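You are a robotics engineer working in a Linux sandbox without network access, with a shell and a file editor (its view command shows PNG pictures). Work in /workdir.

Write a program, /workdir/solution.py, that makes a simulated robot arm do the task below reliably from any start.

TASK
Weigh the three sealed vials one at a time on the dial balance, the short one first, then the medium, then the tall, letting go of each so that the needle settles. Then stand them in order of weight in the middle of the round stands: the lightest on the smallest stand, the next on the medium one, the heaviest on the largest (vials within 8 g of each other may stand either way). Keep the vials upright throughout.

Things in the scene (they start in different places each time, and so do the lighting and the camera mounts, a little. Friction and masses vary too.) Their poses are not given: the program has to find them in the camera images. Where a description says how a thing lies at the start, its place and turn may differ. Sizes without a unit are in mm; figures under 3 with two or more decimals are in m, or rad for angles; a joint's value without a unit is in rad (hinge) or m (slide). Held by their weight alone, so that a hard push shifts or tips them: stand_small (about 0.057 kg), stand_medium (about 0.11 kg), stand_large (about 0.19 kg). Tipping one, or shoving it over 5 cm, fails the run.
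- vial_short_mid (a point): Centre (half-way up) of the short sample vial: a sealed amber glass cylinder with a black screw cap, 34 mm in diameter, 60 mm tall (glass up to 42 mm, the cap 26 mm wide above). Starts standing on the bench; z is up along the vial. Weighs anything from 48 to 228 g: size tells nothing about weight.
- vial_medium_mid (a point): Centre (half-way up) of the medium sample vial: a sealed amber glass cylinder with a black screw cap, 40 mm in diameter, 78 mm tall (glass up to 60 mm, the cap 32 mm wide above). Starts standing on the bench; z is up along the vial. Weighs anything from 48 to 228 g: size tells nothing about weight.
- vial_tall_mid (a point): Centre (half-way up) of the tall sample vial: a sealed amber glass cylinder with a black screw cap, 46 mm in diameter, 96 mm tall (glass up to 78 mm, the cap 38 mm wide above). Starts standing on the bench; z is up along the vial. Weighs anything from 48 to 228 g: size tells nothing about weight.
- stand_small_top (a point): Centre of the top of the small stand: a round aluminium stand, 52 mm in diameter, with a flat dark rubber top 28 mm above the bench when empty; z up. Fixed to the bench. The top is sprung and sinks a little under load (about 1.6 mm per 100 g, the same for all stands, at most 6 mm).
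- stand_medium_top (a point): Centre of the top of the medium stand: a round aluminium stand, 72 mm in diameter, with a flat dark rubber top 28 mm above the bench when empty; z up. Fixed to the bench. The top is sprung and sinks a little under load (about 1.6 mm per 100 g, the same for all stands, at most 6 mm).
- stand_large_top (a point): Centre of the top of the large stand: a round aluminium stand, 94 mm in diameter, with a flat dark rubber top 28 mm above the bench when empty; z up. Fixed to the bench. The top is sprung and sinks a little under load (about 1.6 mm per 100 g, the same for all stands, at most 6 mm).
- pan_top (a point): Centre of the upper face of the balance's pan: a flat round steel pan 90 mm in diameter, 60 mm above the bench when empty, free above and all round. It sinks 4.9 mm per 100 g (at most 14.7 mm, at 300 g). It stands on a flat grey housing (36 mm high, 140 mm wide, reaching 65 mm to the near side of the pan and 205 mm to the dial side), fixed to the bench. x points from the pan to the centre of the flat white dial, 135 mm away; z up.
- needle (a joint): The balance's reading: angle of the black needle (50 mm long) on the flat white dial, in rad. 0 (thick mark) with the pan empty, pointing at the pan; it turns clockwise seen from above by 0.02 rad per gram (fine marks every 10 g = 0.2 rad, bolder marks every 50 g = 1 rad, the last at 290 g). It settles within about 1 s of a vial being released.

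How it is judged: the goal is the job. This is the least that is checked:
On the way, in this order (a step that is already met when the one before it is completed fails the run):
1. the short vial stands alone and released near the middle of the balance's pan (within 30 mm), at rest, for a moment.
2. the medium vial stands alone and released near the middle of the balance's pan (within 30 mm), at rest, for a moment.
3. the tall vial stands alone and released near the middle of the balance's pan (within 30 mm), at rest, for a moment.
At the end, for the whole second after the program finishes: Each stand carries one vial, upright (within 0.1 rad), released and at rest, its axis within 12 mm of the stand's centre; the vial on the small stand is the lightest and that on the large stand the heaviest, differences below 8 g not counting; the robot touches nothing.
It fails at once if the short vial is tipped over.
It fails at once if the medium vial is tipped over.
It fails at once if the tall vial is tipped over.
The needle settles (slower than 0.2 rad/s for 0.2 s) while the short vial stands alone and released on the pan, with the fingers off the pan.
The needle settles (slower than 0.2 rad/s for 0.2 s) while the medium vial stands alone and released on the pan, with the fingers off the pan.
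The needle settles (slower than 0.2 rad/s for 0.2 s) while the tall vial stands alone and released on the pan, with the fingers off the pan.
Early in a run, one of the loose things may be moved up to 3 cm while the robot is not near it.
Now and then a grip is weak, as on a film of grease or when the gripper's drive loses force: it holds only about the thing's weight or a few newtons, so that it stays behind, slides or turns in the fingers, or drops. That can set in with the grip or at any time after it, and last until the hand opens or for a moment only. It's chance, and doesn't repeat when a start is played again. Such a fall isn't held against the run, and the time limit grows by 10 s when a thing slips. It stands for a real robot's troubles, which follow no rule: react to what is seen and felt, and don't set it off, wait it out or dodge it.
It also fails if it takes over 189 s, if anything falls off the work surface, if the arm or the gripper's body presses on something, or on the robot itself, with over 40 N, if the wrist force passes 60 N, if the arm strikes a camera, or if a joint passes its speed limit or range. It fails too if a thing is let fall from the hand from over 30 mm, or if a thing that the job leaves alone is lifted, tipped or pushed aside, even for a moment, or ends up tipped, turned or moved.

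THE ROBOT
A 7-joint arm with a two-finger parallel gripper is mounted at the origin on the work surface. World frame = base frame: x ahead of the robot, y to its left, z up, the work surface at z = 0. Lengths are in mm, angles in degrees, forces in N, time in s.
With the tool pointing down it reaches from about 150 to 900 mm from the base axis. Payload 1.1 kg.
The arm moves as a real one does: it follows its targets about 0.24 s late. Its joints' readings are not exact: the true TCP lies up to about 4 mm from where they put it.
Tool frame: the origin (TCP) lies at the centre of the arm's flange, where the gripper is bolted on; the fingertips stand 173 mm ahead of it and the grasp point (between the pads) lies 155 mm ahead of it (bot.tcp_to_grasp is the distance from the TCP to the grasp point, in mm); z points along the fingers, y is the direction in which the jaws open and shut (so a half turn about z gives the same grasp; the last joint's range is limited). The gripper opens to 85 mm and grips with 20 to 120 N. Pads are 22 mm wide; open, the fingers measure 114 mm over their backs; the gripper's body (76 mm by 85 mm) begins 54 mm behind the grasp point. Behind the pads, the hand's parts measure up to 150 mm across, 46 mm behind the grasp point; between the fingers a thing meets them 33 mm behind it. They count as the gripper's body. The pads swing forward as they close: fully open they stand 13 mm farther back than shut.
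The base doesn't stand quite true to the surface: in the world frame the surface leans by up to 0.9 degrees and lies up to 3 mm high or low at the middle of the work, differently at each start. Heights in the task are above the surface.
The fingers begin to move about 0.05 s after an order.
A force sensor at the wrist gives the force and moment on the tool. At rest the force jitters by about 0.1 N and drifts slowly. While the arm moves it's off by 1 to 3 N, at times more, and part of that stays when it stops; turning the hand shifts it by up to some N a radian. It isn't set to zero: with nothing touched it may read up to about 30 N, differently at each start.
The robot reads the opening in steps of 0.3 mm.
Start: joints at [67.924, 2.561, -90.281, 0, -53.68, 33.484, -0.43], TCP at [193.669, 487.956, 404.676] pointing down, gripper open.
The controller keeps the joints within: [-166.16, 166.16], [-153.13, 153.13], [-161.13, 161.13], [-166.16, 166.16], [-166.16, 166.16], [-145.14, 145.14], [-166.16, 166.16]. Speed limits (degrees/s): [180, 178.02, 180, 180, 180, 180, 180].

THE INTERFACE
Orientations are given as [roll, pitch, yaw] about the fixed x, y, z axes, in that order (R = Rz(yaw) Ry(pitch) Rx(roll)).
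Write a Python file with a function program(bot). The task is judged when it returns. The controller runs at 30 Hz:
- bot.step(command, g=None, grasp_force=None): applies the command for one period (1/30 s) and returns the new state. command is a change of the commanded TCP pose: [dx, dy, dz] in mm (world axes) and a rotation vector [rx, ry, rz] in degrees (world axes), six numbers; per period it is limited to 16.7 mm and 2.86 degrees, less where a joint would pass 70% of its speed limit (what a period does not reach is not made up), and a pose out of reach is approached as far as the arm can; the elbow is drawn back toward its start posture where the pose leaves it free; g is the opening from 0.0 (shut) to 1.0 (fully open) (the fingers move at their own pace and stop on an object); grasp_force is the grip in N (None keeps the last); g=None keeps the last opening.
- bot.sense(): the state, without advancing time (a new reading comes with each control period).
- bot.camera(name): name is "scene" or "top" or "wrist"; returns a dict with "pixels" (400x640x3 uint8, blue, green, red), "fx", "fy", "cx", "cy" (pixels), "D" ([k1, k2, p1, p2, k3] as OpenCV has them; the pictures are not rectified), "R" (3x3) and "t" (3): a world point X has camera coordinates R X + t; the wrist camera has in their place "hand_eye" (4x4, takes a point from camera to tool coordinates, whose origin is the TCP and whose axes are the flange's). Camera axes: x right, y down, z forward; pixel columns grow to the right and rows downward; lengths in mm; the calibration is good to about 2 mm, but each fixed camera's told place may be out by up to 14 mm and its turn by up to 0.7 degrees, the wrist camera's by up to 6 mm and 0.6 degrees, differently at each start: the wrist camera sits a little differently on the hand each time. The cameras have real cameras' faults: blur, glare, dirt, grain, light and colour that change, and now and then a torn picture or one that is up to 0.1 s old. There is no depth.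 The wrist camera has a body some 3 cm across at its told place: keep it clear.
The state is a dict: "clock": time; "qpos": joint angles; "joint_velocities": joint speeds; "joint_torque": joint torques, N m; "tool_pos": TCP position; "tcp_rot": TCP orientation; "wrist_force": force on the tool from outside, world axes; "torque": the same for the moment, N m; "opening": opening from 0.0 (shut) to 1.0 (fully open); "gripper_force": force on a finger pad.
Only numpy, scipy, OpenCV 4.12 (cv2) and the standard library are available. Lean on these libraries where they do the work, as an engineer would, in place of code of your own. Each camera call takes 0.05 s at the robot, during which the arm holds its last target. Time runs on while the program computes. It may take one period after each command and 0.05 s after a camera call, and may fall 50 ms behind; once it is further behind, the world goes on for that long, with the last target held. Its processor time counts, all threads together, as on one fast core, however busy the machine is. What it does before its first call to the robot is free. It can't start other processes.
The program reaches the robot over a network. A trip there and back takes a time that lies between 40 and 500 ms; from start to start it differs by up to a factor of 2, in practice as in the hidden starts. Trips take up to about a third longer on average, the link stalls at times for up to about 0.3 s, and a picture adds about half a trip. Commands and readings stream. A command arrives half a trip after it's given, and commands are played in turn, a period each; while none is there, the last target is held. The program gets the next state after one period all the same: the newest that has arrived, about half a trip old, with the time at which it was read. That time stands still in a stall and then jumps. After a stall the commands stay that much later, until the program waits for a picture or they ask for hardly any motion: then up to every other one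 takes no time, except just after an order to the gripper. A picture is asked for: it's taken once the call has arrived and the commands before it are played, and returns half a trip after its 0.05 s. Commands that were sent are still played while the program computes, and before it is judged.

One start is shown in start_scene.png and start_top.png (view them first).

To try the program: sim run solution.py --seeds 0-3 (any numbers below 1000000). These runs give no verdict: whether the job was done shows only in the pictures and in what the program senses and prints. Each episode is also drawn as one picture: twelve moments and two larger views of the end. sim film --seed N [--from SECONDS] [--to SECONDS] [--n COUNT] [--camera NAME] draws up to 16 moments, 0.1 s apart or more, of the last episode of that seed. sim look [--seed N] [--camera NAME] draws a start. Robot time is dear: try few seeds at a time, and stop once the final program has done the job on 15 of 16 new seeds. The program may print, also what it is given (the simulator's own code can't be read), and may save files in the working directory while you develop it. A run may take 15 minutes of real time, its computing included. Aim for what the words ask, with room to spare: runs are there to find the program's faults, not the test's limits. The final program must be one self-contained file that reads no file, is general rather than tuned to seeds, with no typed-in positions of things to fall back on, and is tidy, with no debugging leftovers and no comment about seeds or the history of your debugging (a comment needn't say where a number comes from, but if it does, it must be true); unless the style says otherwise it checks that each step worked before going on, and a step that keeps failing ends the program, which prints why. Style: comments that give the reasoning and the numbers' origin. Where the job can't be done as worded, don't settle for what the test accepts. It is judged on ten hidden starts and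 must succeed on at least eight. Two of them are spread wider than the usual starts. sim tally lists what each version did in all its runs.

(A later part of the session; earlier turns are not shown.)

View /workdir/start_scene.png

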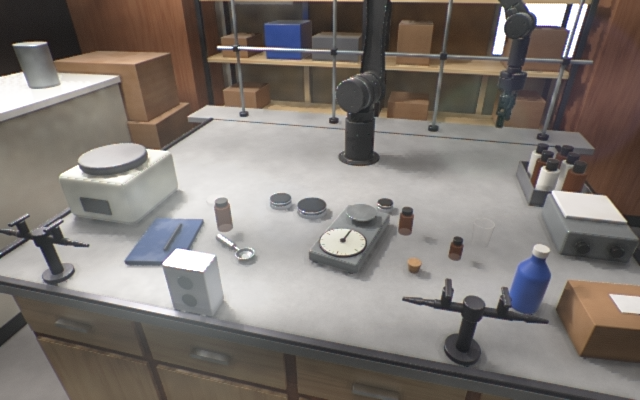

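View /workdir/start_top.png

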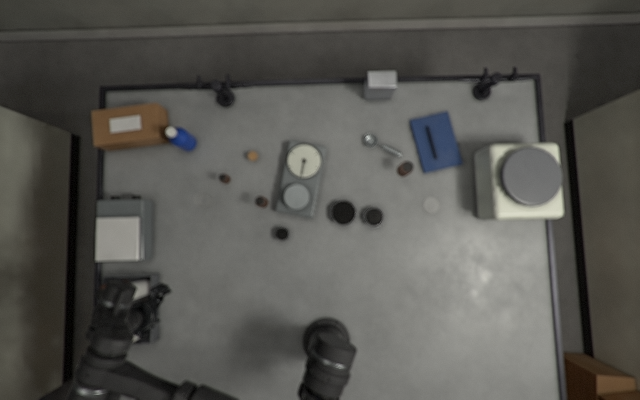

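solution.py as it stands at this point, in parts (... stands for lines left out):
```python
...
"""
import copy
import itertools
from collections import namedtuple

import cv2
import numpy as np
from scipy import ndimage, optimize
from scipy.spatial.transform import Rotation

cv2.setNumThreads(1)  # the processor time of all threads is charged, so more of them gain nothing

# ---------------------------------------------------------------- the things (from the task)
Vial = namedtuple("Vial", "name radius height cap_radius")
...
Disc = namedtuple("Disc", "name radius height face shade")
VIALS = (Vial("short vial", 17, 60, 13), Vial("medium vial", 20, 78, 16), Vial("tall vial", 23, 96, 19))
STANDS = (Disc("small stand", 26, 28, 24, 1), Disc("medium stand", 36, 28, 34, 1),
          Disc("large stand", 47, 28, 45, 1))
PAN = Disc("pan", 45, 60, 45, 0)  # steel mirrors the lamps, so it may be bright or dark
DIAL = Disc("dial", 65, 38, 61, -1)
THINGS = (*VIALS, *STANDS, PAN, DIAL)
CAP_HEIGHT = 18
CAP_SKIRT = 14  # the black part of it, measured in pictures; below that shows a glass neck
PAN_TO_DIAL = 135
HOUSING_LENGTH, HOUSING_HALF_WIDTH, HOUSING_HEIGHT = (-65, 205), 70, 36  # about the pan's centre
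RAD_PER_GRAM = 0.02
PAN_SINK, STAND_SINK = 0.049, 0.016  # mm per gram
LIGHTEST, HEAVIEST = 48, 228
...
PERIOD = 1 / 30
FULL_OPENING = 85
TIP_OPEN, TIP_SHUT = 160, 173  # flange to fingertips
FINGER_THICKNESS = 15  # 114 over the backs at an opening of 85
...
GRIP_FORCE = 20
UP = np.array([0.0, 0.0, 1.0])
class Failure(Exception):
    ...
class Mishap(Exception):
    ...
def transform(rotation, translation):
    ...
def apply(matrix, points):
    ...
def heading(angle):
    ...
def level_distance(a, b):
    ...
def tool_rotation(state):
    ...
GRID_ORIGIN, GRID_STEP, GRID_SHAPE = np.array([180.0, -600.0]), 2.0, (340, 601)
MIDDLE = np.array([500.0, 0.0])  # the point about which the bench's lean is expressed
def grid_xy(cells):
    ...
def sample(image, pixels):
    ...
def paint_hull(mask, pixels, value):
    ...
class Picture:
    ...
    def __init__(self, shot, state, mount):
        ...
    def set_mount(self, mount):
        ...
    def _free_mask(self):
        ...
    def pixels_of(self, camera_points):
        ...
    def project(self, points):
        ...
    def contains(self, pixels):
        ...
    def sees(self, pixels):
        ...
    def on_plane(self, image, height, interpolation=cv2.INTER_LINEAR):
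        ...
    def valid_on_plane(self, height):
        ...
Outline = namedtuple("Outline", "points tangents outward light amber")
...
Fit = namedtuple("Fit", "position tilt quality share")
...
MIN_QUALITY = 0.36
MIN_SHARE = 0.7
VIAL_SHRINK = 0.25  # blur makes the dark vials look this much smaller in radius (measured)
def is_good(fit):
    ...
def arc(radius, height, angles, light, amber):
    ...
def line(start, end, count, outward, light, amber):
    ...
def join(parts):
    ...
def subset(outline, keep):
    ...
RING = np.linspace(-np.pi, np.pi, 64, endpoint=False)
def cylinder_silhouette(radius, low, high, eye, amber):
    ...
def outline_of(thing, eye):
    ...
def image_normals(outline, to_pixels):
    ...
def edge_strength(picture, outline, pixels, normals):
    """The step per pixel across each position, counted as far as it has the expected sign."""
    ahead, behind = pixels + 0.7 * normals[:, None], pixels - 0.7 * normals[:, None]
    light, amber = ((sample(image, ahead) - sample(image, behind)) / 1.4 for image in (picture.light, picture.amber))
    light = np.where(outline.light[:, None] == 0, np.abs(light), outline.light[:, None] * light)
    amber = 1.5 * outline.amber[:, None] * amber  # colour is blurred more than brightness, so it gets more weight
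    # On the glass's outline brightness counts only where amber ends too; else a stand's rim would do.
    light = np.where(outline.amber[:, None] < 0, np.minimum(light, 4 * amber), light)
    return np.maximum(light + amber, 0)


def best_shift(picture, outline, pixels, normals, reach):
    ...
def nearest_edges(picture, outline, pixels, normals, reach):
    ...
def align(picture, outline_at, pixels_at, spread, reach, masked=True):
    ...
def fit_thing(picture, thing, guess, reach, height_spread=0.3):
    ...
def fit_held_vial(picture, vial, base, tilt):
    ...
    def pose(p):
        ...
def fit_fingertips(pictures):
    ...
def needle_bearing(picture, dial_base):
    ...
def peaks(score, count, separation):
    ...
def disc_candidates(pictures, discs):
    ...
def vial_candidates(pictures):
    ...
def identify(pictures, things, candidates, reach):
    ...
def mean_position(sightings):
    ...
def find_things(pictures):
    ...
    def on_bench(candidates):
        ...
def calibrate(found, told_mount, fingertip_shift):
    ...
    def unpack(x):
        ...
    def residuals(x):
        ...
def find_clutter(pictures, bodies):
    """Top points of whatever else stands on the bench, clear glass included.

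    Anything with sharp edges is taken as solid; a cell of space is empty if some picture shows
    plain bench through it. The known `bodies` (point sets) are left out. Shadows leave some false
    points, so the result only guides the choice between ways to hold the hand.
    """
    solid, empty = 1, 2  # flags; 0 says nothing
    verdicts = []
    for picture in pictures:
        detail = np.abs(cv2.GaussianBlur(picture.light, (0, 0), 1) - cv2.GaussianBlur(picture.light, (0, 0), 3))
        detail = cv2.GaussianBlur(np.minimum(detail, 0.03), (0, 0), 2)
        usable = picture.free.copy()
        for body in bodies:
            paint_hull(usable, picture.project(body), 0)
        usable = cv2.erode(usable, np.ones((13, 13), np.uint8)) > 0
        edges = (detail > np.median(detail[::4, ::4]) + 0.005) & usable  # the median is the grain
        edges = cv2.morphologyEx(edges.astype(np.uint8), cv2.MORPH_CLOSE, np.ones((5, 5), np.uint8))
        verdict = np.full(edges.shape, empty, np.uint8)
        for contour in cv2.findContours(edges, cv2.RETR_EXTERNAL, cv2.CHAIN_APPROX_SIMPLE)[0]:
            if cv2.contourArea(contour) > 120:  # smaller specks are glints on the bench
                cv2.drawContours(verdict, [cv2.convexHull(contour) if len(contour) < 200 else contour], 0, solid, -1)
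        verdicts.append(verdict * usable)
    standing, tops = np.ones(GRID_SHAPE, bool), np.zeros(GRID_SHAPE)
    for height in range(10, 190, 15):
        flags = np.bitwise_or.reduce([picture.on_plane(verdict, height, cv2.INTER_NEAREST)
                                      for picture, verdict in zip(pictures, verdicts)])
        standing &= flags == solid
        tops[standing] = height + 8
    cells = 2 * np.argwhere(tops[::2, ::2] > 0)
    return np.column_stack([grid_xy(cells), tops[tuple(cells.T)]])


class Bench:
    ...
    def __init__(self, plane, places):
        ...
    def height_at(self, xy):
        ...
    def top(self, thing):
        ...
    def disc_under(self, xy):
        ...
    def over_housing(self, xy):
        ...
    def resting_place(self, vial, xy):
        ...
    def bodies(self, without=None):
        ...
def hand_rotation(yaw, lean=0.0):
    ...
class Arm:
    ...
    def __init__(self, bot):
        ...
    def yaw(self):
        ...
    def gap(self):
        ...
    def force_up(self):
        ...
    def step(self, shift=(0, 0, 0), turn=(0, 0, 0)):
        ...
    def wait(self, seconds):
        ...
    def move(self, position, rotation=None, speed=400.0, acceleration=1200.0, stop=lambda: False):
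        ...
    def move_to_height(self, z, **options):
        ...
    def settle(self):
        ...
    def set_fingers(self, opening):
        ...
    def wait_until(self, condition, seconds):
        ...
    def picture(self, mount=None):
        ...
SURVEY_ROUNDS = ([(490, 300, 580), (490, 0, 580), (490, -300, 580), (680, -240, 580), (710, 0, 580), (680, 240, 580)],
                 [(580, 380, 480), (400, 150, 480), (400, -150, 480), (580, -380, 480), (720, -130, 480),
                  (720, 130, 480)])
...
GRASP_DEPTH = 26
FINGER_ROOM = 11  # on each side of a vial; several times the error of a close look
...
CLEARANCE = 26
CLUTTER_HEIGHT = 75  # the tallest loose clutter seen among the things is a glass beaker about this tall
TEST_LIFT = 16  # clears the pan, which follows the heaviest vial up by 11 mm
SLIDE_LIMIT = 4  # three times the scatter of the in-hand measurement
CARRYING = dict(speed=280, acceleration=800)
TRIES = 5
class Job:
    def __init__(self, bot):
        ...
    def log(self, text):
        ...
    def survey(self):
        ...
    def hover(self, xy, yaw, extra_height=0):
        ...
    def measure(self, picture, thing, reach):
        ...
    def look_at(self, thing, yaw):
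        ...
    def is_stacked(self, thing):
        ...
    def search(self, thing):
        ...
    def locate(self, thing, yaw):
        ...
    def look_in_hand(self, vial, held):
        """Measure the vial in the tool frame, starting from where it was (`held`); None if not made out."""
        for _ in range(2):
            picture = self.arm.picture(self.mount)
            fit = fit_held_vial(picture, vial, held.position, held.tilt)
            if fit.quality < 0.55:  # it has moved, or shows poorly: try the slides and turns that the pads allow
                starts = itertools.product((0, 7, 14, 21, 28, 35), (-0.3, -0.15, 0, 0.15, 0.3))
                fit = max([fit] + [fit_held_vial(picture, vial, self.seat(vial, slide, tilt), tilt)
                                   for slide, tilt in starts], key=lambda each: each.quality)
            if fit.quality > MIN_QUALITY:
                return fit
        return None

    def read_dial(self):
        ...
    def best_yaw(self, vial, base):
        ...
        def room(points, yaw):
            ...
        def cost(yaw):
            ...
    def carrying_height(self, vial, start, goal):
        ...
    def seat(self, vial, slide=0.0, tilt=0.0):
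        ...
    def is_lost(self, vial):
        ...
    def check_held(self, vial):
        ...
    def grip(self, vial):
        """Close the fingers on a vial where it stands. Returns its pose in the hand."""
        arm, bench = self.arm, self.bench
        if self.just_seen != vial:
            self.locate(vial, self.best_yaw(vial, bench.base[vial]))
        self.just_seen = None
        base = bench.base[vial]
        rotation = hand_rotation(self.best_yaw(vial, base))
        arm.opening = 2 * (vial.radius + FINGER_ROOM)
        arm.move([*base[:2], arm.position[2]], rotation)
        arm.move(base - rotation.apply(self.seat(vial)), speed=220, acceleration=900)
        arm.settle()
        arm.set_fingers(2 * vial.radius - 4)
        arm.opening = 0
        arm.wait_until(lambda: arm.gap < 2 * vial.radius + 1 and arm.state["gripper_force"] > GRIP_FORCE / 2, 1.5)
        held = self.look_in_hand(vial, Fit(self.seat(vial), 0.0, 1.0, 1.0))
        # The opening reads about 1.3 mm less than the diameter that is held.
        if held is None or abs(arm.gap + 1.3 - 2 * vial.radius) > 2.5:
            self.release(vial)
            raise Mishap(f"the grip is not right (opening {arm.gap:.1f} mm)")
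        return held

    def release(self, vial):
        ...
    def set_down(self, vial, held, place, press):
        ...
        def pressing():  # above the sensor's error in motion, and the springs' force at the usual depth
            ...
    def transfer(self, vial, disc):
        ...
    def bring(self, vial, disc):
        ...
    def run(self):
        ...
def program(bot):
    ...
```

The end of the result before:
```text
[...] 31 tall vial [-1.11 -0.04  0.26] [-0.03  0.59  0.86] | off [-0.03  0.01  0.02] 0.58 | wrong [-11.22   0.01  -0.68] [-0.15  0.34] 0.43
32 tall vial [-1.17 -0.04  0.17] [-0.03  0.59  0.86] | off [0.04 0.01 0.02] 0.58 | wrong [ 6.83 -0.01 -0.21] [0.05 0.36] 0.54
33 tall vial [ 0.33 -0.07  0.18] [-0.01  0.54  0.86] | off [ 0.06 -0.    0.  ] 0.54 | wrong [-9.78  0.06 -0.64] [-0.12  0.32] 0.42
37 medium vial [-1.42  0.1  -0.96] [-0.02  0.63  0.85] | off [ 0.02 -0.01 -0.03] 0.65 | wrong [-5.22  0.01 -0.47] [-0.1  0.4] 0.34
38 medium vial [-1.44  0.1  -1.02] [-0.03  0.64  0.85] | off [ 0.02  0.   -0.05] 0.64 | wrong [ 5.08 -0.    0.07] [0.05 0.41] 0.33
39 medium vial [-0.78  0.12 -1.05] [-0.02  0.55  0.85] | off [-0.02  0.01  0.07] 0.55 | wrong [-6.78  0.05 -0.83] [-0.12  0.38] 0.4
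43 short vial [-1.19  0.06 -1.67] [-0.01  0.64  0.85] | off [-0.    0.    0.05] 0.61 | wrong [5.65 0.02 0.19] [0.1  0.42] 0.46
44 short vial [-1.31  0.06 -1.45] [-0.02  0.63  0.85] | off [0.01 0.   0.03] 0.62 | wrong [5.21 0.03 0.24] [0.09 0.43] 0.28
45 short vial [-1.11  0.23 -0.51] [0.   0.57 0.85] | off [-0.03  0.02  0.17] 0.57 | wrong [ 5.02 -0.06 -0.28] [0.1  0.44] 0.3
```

```bash
cd /workdir; python3 - <<'E'
s=open('solution.py').read()
s=s.replace("np.minimum(light, 4 * amber)","np.minimum(light, 6 * amber)")
s=s.replace('''    cells = 2 * np.argwhere(tops[::2, ::2] > 0)
    return np.column_stack([grid_xy(cells), tops[tuple(cells.T)]])
''','''    tops = tops[::2, ::2]
    cells = np.argwhere(tops > 0)
    points = np.column_stack([grid_xy(2 * cells), tops[tuple(cells.T)]])
    # A patch that stays within 35 mm of a known thing is that thing's shadow.
    patches = ndimage.label(tops > 0, np.ones((3, 3)))[0][tuple(cells.T)]
    apart = spatial.KDTree(np.concatenate(bodies)[:, :2]).query(points[:, :2])[0] > 35
    return points[np.isin(patches, patches[apart])]
''')
s=s.replace("from scipy import ndimage, optimize","from scipy import ndimage, optimize, spatial")
s=s.replace('''            if fit.quality < 0.55:  # it has moved, or shows poorly: try the slides and turns that the pads allow
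                starts = itertools.product((0, 7, 14, 21, 28, 35), (-0.3, -0.15, 0, 0.15, 0.3))
                fit = max([fit] + [fit_held_vial(picture, vial, self.seat(vial, slide, tilt), tilt)
                                   for slide, tilt in starts], key=lambda each: each.quality)
''','''            if fit.quality < 0.9 * held.quality:
                # It has moved, or shows poorly: try the slides and turns that the pads allow. Chance
                # edges can score nearly as well as the vial, so a change must win clearly.
                starts = itertools.product((0, 7, 14, 21, 28, 35), (-0.3, -0.15, 0, 0.15, 0.3))
                other = max((fit_held_vial(picture, vial, self.seat(vial, slide, tilt), tilt)
                             for slide, tilt in starts), key=lambda each: each.quality)
                if other.quality > fit.quality + 0.06:
                    fit = other
''')
s=s.replace("Fit(self.seat(vial), 0.0, 1.0, 1.0))","Fit(self.seat(vial), 0.0, 0.45, 1.0))")
open('solution.py','w').write(s)
E
cat >> wrap.py <<'E'
_lih=Job.look_in_hand
def lih(s,v,h):
    f=_lih(s,v,h)
    if f is None or np.linalg.norm(f.position-h.position)>2.5 or f.quality<.42: s.log(f"   hand {v.name} {None if f is None else (f.position-s.seat(v),np.array(f[1:3]))} gap {s.arm.gap:.1f}")
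    return f
Job.look_in_hand=lih
_m=Job.measure
def m(s,p,t,r):
    b=s.bench.base[t].copy(); ok=_m(s,p,t,r); d=s.bench.base[t]-b
    if (not ok and r==36) or np.linalg.norm(d[:2])>3.5: s.log(f"   measure {t.name} {ok} {r} {d}")
    return ok
Job.measure=m
E
cat solution.py wrap.py > dev.py; sim run dev.py --seeds 7-10
```

```text
seed 7: ran (140.46 s, 4.62 s of it while the program computed)
  peaks (forces smoothed over 0.04 s; joint_speed as a share of its limit): {'wrist_N': 9.85, 'joint_speed': 0.41}
  printed:
     13.2 s  found short vial (433, -68), medium vial (559, -379), tall vial (462, 251), small stand (413, -297), medium stand (424, 90), large stand (526, 353), dial (687, -87), pan (554, -64)
     20.0 s     hand short vial (array([-0.78,  0.2 ,  3.12]), array([0.02, 0.54])) gap 33.2
     21.0 s     hand short vial (array([-2.14,  0.07, 18.99]), array([0.02, 0.65])) gap 33.7
     22.8 s  short vial: it slides in the fingers
     26.8 s     hand short vial (array([-1.29,  0.24,  3.73]), array([0.02, 0.55])) gap 33.2
     34.6 s  the short vial stands on the pan, 0.6 mm from its middle
     36.8 s  the short vial weighs 48 g
     39.5 s     hand short vial (array([0.63, 0.13, 3.2 ]), array([0.01, 0.55])) gap 33.2
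     60.5 s  the medium vial stands on the pan, 1.3 mm from its middle
     62.8 s  the medium vial weighs 198 g
     66.7 s     hand medium vial (array([-0.1 , -0.11,  2.03]), array([0.01, 0.61])) gap 39.0
     87.8 s  the tall vial stands on the pan, 0.8 mm from its middle
     90.3 s  the tall vial weighs 75 g
    104.5 s  the tall vial stands on the medium stand, 0.3 mm from its middle
    122.8 s  the medium vial stands on the large stand, 0.2 mm from its middle
    130.7 s     hand short vial (array([-1.27,  0.22,  3.55]), array([0.02, 0.56])) gap 33.2
    138.7 s  the short vial stands on the small stand, 1.9 mm from its middle
    138.7 s  done
    data/r21109_13932.pkl
seed 8: ran (140.99 s, 6.53 s of it while the program computed)
  peaks (forces smoothed over 0.04 s; joint_speed as a share of its limit): {'wrist_N': 9.51, 'joint_speed': 0.4}
  printed:
     13.5 s  found short vial (541, -278), medium vial (398, 135), tall vial (457, 198), small stand (290, 340), medium stand (455, -227), large stand (328, -406), dial (634, 43), pan (501, 20)
     30.4 s  the short vial stands on the pan, 1.0 mm from its middle
     33.1 s  the short vial weighs 59 g
     58.3 s  the medium vial stands on the pan, 1.2 mm from its middle
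     60.8 s  the medium vial weighs 219 g
     84.3 s  the tall vial stands on the pan, 1.0 mm from its middle
     86.8 s  the tall vial weighs 177 g
    101.4 s  the tall vial stands on the medium stand, 1.5 mm from its middle
    119.3 s  the medium vial stands on the large stand, 0.5 mm from its middle
    129.0 s     hand short vial (array([-1.86,  0.1 ,  2.82]), array([-0.  ,  0.57])) gap 33.2
    139.4 s  the short vial stands on the small stand, 1.4 mm from its middle
    139.4 s  done
    data/r21132_13934.pkl
seed 9: ran (146.62 s, 7.16 s of it while the program computed)
  peaks (forces smoothed over 0.04 s; joint_speed as a share of its limit): {'wrist_N': 10.46, 'joint_speed': 0.39}
  printed:
     13.5 s  found short vial (431, -215), medium vial (439, 399), tall vial (346, 368), small stand (359, 232), medium stand (634, -217), large stand (424, -350), dial (744, 66), pan (612, 44)
     29.5 s  the short vial stands on the pan, 0.6 mm from its middle
     32.4 s  the short vial weighs 73 g
     35.4 s     hand short vial (array([-0.84,  0.09,  2.08]), array([-0.03,  0.41])) gap 33.2
     60.0 s  the medium vial stands on the pan, 0.3 mm from its middle
     62.5 s  the medium vial weighs 90 g
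     88.9 s  the tall vial stands on the pan, 0.5 mm from its middle
     91.2 s  the tall vial weighs 118 g
    108.0 s  the tall vial stands on the large stand, 1.2 mm from its middle
    126.2 s  the medium vial stands on the medium stand, 0.9 mm from its middle
    144.4 s  the short vial stands on the small stand, 1.2 mm from its middle
    144.4 s  done
    data/r21081_13941.pkl
seed 10: ran (160.32 s, 9.42 s of it while the program computed)
  peaks (forces smoothed over 0.04 s; joint_speed as a share of its limit): {'wrist_N': 9.82, 'joint_speed': 0.35}
  printed:
     15.1 s  found short vial (464, -222), medium vial (545, -221), tall vial (388, 276), small stand (460, 194), medium stand (408, -146), large stand (444, 364), dial (742, -47), pan (610, -18)
     31.2 s  the short vial stands on the pan, 2.1 mm from its middle
     34.1 s  the short vial weighs 198 g
     37.0 s     hand short vial (array([-2.41,  0.05,  3.43]), array([-0.01,  0.54])) gap 33.2
     53.3 s     hand medium vial (array([-2.24, -0.09, 16.8 ]), array([-0.  ,  0.59])) gap 39.0
     55.1 s  medium vial: it slides in the fingers
     68.1 s  the medium vial stands on the pan, 2.1 mm from its middle
     70.9 s  the medium vial weighs 187 g
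     74.0 s     hand medium vial (array([-2.  , -0.09,  1.69]), array([-0.01,  0.58])) gap 39.6
     75.1 s     hand medium vial (array([-3.43, -0.1 , 16.37]), array([-0.  ,  0.59])) gap 39.6
     76.9 s  medium vial: it slides in the fingers
    104.2 s  the tall vial stands on the pan, 1.0 mm from its middle
    106.8 s  the tall vial weighs 111 g
    122.1 s  the tall vial stands on the small stand, 1.2 mm from its middle
    138.1 s  the medium vial stands on the medium stand, 0.9 mm from its middle
    147.7 s     hand short vial (array([-1.91,  0.18,  2.55]), array([-0.  ,  0.62])) gap 33.2
    158.1 s  the short vial stands on the large stand, 1.3 mm from its middle
    158.1 s  done
    data/r21131_13942.pkl
seed 7 drawn, picture: /workdir/pics/film_11_7.png
seed 8 drawn, picture: /workdir/pics/film_11_8.png
seed 9 drawn, picture: /workdir/pics/film_11_9.png
seed 10 drawn, picture: /workdir/pics/film_11_10.png
4 run
```

```bash
cd /workdir; cat > t8.py <<'E'
import pickle,sys,numpy as np,cv2
rows=[]
for f in sys.argv[1:]:
    sh,log=pickle.load(open(f,'rb'))
    im=np.full((220,1700,3),255,'u1'); t=np.array([r['clock'] for a,r in log]); f0=log[0][1]['wrist_force'][2]
    for y,c in (([r['gripper_force']*4 for a,r in log],(0,0,255)),([r['opening']*170 for a,r in log],(255,0,0)),([(r['tool_pos'][2]-180)*.7 for a,r in log],(0,160,0)),([130+(r['wrist_force'][2]-f0)*10 for a,r in log],(0,0,0))):
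        cv2.polylines(im,[np.stack([t*10,210-np.array(y)],1).astype('i4')],False,c)
    cv2.putText(im,f,(3,15),0,.5,(0,0,0)); rows.append(im)
cv2.imwrite('z.png',np.vstack(rows))
E
python3 t8.py data/r21*.pkl
```

View /workdir/z.png

View /workdir/pics/film_11_10.png

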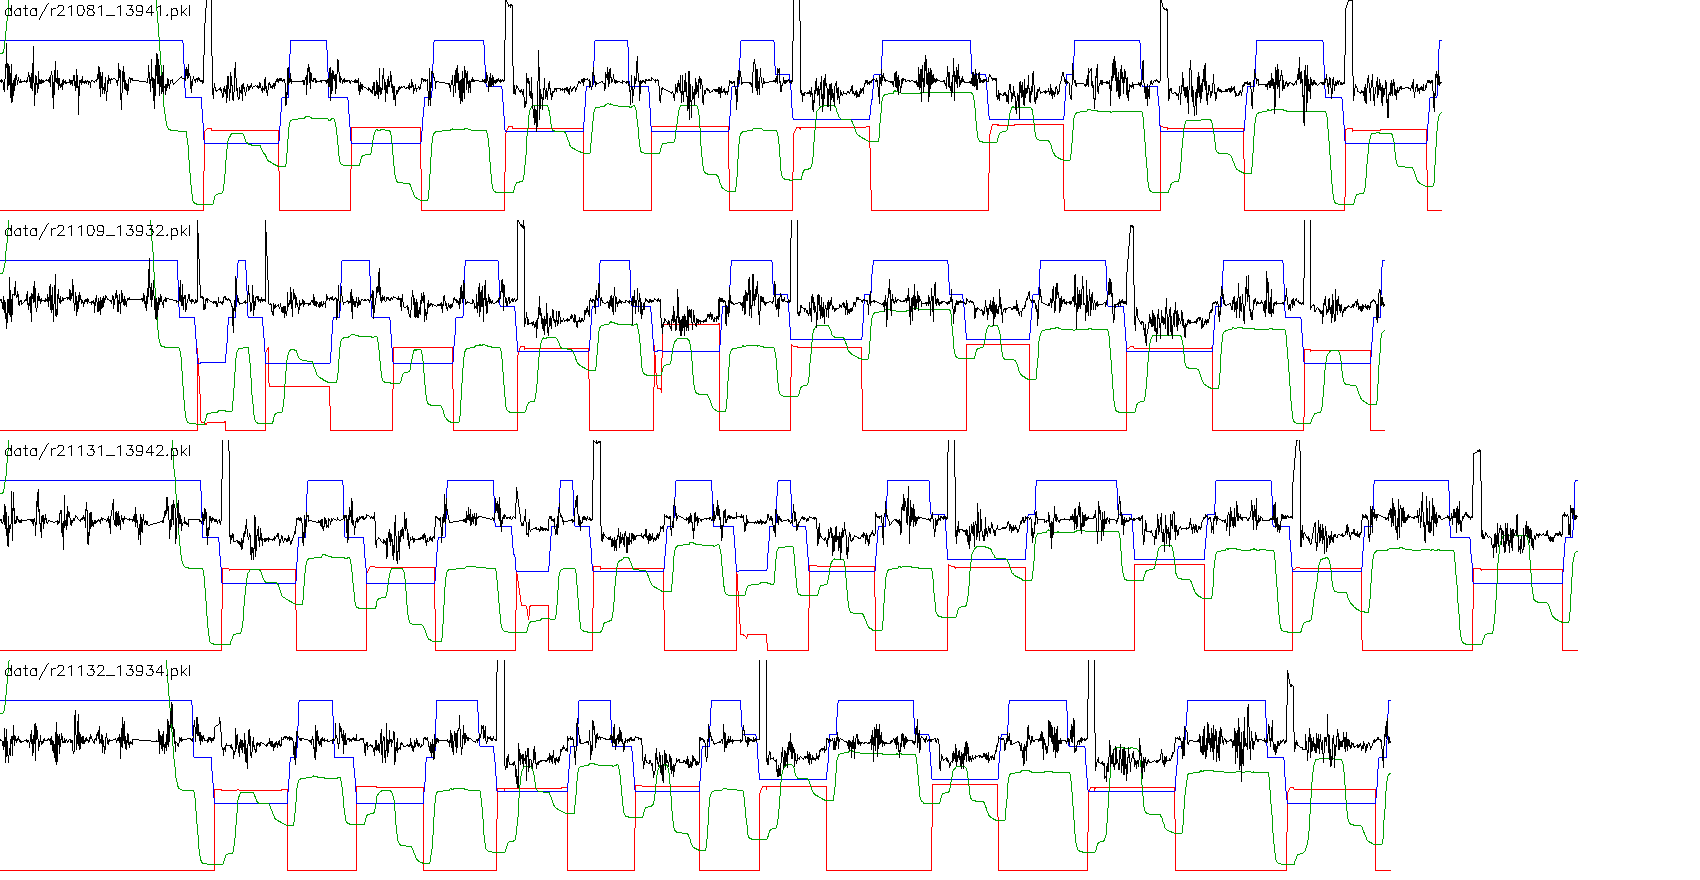

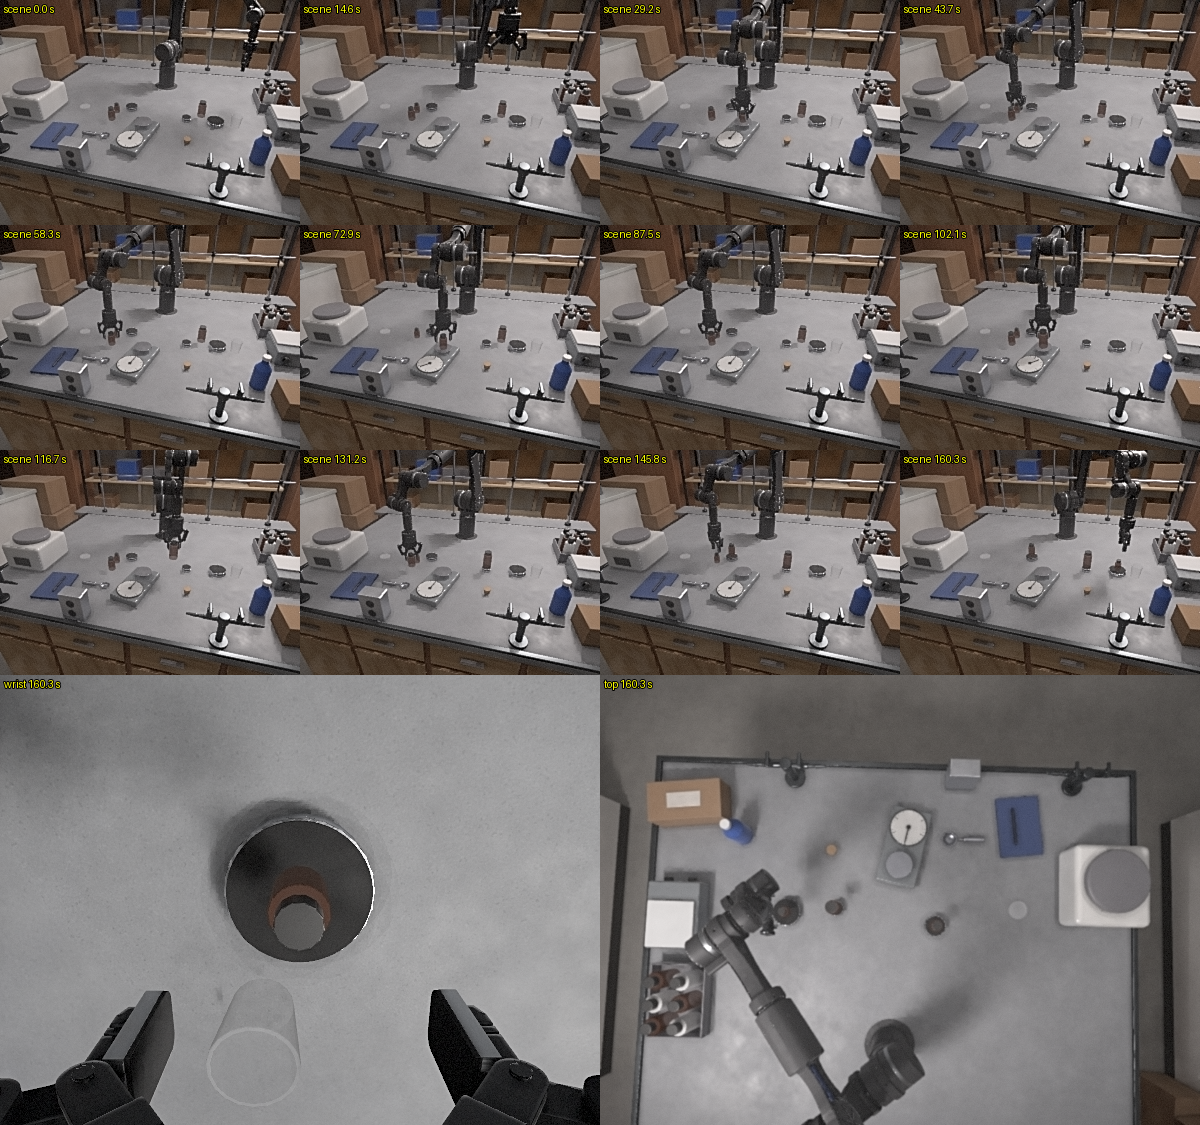

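```bash
cd /workdir; cat > t9.py <<'E'
import pickle,sys,numpy as np
for f in sys.argv[1:]:
    sh,log=pickle.load(open(f,'rb')); S=[r for a,r in log]; i=0
    while i<len(S):
        if S[i]['gripper_force']>.5:
            j=i
            while j<len(S) and log[j][0][1]<=log[i][0][1]+1e-6: j+=1
            g=np.array([s['gripper_force'] for s in S[i:j]])
            if len(g)>4 and g[4:].min()<17:
                k=4+np.argmax(g[4:]<17.5)
                print(f,'grip at',round(S[i]['clock'],2),'len',round(S[j-1]['clock']-S[i]['clock'],1),' '.join(f"{s['clock']-S[i]['clock']:.2f}:{s['gripper_force']:.0f}/{a[2]:.0f}/{s['opening']*85:.0f}" for (a,s) in log[i+max(0,k-5):min(j,i+k+50):2]),'\n')
            i=j
            while i<len(S) and S[i]['gripper_force']>.5:i+=1
        i+=1
E
python3 t9.py data/r21*.pkl
cat > t10.py <<'E'
from solution import *
import pickle
o=pickle.load(open('data/s2485_10292.pkl','rb')); he=np.array(o[2][1]['hand_eye'])
for poses in SURVEY_ROUNDS+([(450, 320, 590), (450, 0, 590), (450, -320, 590), (660, -260, 590), (730, 0, 590), (660, 260, 590)],):
    n=0
    for x,y,z in poses:
        p=Picture(o[2][1],dict(tool_pos=[x,y,z],tcp_rot=[180,0,0],opening=1),he)
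        n=n+cv2.erode(p.valid_on_plane(0)&p.valid_on_plane(60),cv2.getStructuringElement(2,(21,21)))
    print(poses)
    for x in range(825,190,-25): print(x,''.join(str(n[(x-180)//2,(y+600)//2]) for y in range(575,-576,-25)))
E
python3 t10.py
```

```text
data/r21109_13932.pkl grip at 19.79 len 2.6 0.00:20/20/33 0.28:3/20/34 0.36:2/20/34 0.42:2/20/34 0.49:2/20/34 0.56:2/20/34 0.61:2/20/34 0.68:2/20/34 0.76:1/20/34 0.81:1/20/34 0.89:2/20/34 0.95:2/20/34 1.02:2/20/34 1.55:2/20/34 1.61:2/20/34 1.68:2/20/34 1.75:2/20/34 1.82:2/20/34 1.88:2/20/34 1.95:2/20/34 2.01:2/20/34 2.08:2/20/34 2.12:2/20/34 2.22:2/20/34 2.23:2/20/34 2.23:2/20/34 2.41:2/20/34 

data/r21109_13932.pkl grip at 26.57 len 6.3 0.00:19/20/33 0.28:19/20/33 0.36:11/20/33 0.43:11/20/33 0.49:11/20/33 0.55:11/20/33 0.62:11/20/33 0.68:11/20/33 0.73:11/20/33 0.82:11/20/33 0.89:11/20/33 0.96:11/20/33 1.02:11/20/33 1.29:11/20/33 1.39:11/20/33 1.44:11/20/33 1.52:11/20/33 1.59:11/20/33 1.64:11/20/33 1.72:11/20/33 1.79:11/20/33 1.83:11/20/33 1.93:11/20/33 1.99:11/20/33 2.06:11/20/33 2.12:11/20/33 2.19:11/20/33 

data/r21109_13932.pkl grip at 65.41 len 6.4 0.00:21/20/39 0.31:11/20/39 0.37:10/20/40 0.44:10/20/40 0.50:10/20/40 0.57:10/20/40 0.64:10/20/40 0.71:10/20/40 0.77:9/20/40 0.83:26/20/39 0.91:26/20/39 0.95:26/20/39 1.03:26/20/39 1.31:26/20/39 1.37:26/20/39 1.44:26/20/39 1.52:26/20/39 1.58:26/20/39 1.64:26/20/39 1.71:26/20/39 1.78:26/20/39 1.85:26/20/39 1.91:26/20/39 1.98:26/20/39 2.05:26/20/39 2.12:26/20/39 2.18:26/20/39 

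data/r21131_13942.pkl grip at 51.62 len 3.0 0.00:20/20/39 0.59:11/20/39 0.65:11/20/39 0.71:11/20/39 0.77:11/20/39 0.86:11/20/39 0.92:11/20/39 0.98:11/20/39 1.05:11/20/39 1.12:9/20/39 1.18:8/20/39 1.22:8/20/39 1.32:10/20/39 1.38:11/20/39 1.93:11/20/39 2.02:11/20/39 2.07:11/20/39 2.15:11/20/39 2.22:11/20/39 2.30:11/20/39 2.37:11/20/39 2.42:11/20/39 2.48:11/20/39 2.57:11/20/39 2.62:11/20/39 2.69:11/20/39 2.77:11/20/39 

data/r21131_13942.pkl grip at 73.66 len 2.8 0.00:5/20/40 0.36:4/20/40 0.42:4/20/40 0.48:4/20/40 0.54:4/20/40 0.62:4/20/40 0.69:4/20/40 0.73:4/20/40 0.83:4/20/40 0.89:3/20/40 0.95:3/20/40 1.00:3/20/40 1.09:4/20/40 1.16:4/20/40 1.72:4/20/40 1.80:4/20/40 1.88:4/20/40 1.93:4/20/40 1.98:4/20/40 2.07:4/20/40 2.13:4/20/40 2.20:4/20/40 2.27:4/20/40 2.34:4/20/40 2.41:4/20/40 2.46:4/20/40 2.53:4/20/40 

[(490, 300, 580), (490, 0, 580), (490, -300, 580), (680, -240, 580), (710, 0, 580), (680, 240, 580)]
825 00000000001111111111111111111111111100000000000
800 11111111112222222223333333322222222221111111110
775 11111111122222222223333333322222222221111111110
750 11111111122222222223333333322222222221111111110
725 11111111122222222223333333322222222221111111111
700 11111111122222222233333333332222222222111111111
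675 11111111222222222233333333332222222222111111111
650 11111111222222222233333333332222222222111111111
625 11111111222222222233333333332222222222111111111
600 22222222334444444555556655555444444433222222222
575 22222223344444444555566665555444444443322222222
550 22222223344444333455566665555333344443322222222
525 22222112244444333445455554445333334443311112222
500 22221112244443334445455444445433333443311111222
475 22211122233333334445554444445433333333211111122
450 11111121233333334434444444334333333333211111111
425 11111111233333333344444444334433333333211111111
400 11111111233333333344444444334433333333211111111
375 11111111333333333333333333233333333333221111111
350 11111112222222222223333333322222222222211111111
325 11000012222222111012223333211011112222211000001
300 10000002222221111002223332211001112222211000001
275 10000002222221111002222332211001111222211000000
250 00000011111111111011111111111001111111111000000
225 00000001111111111001111111111001111111111000000
200 00000011111111111111111111111111111111111100000
[(580, 380, 480), (400, 150, 480), (400, -150, 480), (580, -380, 480), (720, -130, 480), (720, 130, 480)]
825 00000000111111111122222222221111111111100000000
800 00000001111111111122222222222111111111100000000
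775 00000001111111111222222222222111111111100000000
750 00000001111111111222222222222111111111100000000
725 00000011111111111222222222222111111111110000000
700 00000011111111111222222222222211111111110000000
675 11111122222222223322222222223322222222221111111
650 11111122222222223332222222223322222222221111111
625 11111122222211223332221012233322221122222111111
600 11111222222111223332211001133322211112222111111
575 11111222221111233332111001123332211111222111111
550 11111111111111232222111001122222211111111111111
525 11111111111111222222111001222222211111111111111
500 11111112222222333334333233443333332222221111111
475 10001122222221112233222222332221111222221110000
450 00001122222221111233322222332221111222221110000
425 00001122222221111133322223332211111222221110000
400 00001122222221111122222222221111111222221110000
375 00001222222221111222222222222111111222222110000
350 00000222222221111222222222222111111222222111000
325 00000111111111111222222222222111111111111000000
300 00000111110001111222220002222111110001111000000
275 00001111110000112222220000222211110000111100000
250 00001111100000112222210000122211110000011100000
225 00000000000000111111110000111111110000000000000
200 00000000000000111111110000111111110000000000000
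[(450, 320, 590), (450, 0, 590), (450, -320, 590), (660, -260, 590), (730, 0, 590), (660, 260, 590)]
825 00000000011111111111111111111111111110000000000
800 00000000011111111111111111111111111110000000000
775 11111111122222222222333333222222222221111111111
750 11111111122222222222333333222222222222111111111
725 11111111222222222223333333322222222222111111111
700 11111111222222222223333333322222222222111111111
675 11111111222222222223333333322222222222111111111
650 11111111222222222223333333322222222222111111111
625 11111112222222222233333333332222222222211111111
600 11111112222222222233333333332222222222211111111
575 22222223334444433355556655554433344443322222222
550 22222223344444333355556655554333334443322222222
525 22222233344443333455556655555333333443332222222
500 22221122344433333454445654444333333343331111222
475 22211121233333333454455554444333333333221111122
450 22111111333333333454455444444433333333221111112
425 11111111333333334443344443333433333333221111111
400 11111111333333334333344443333433333333221111111
375 11111111333333333332333333222333333333221111111
350 11111113333333333333333333223333333333321111111
325 11111112233333333332333333222233333333321111111
300 11000112222222211011333333221111122222211110011
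275 10000012222222111012233333311001112222211100000
250 00000022222221111012223333211001111222221100000
225 00000022222211111012222332211001111122221100000
200 00000021111111111012111111111001111111111100000
```

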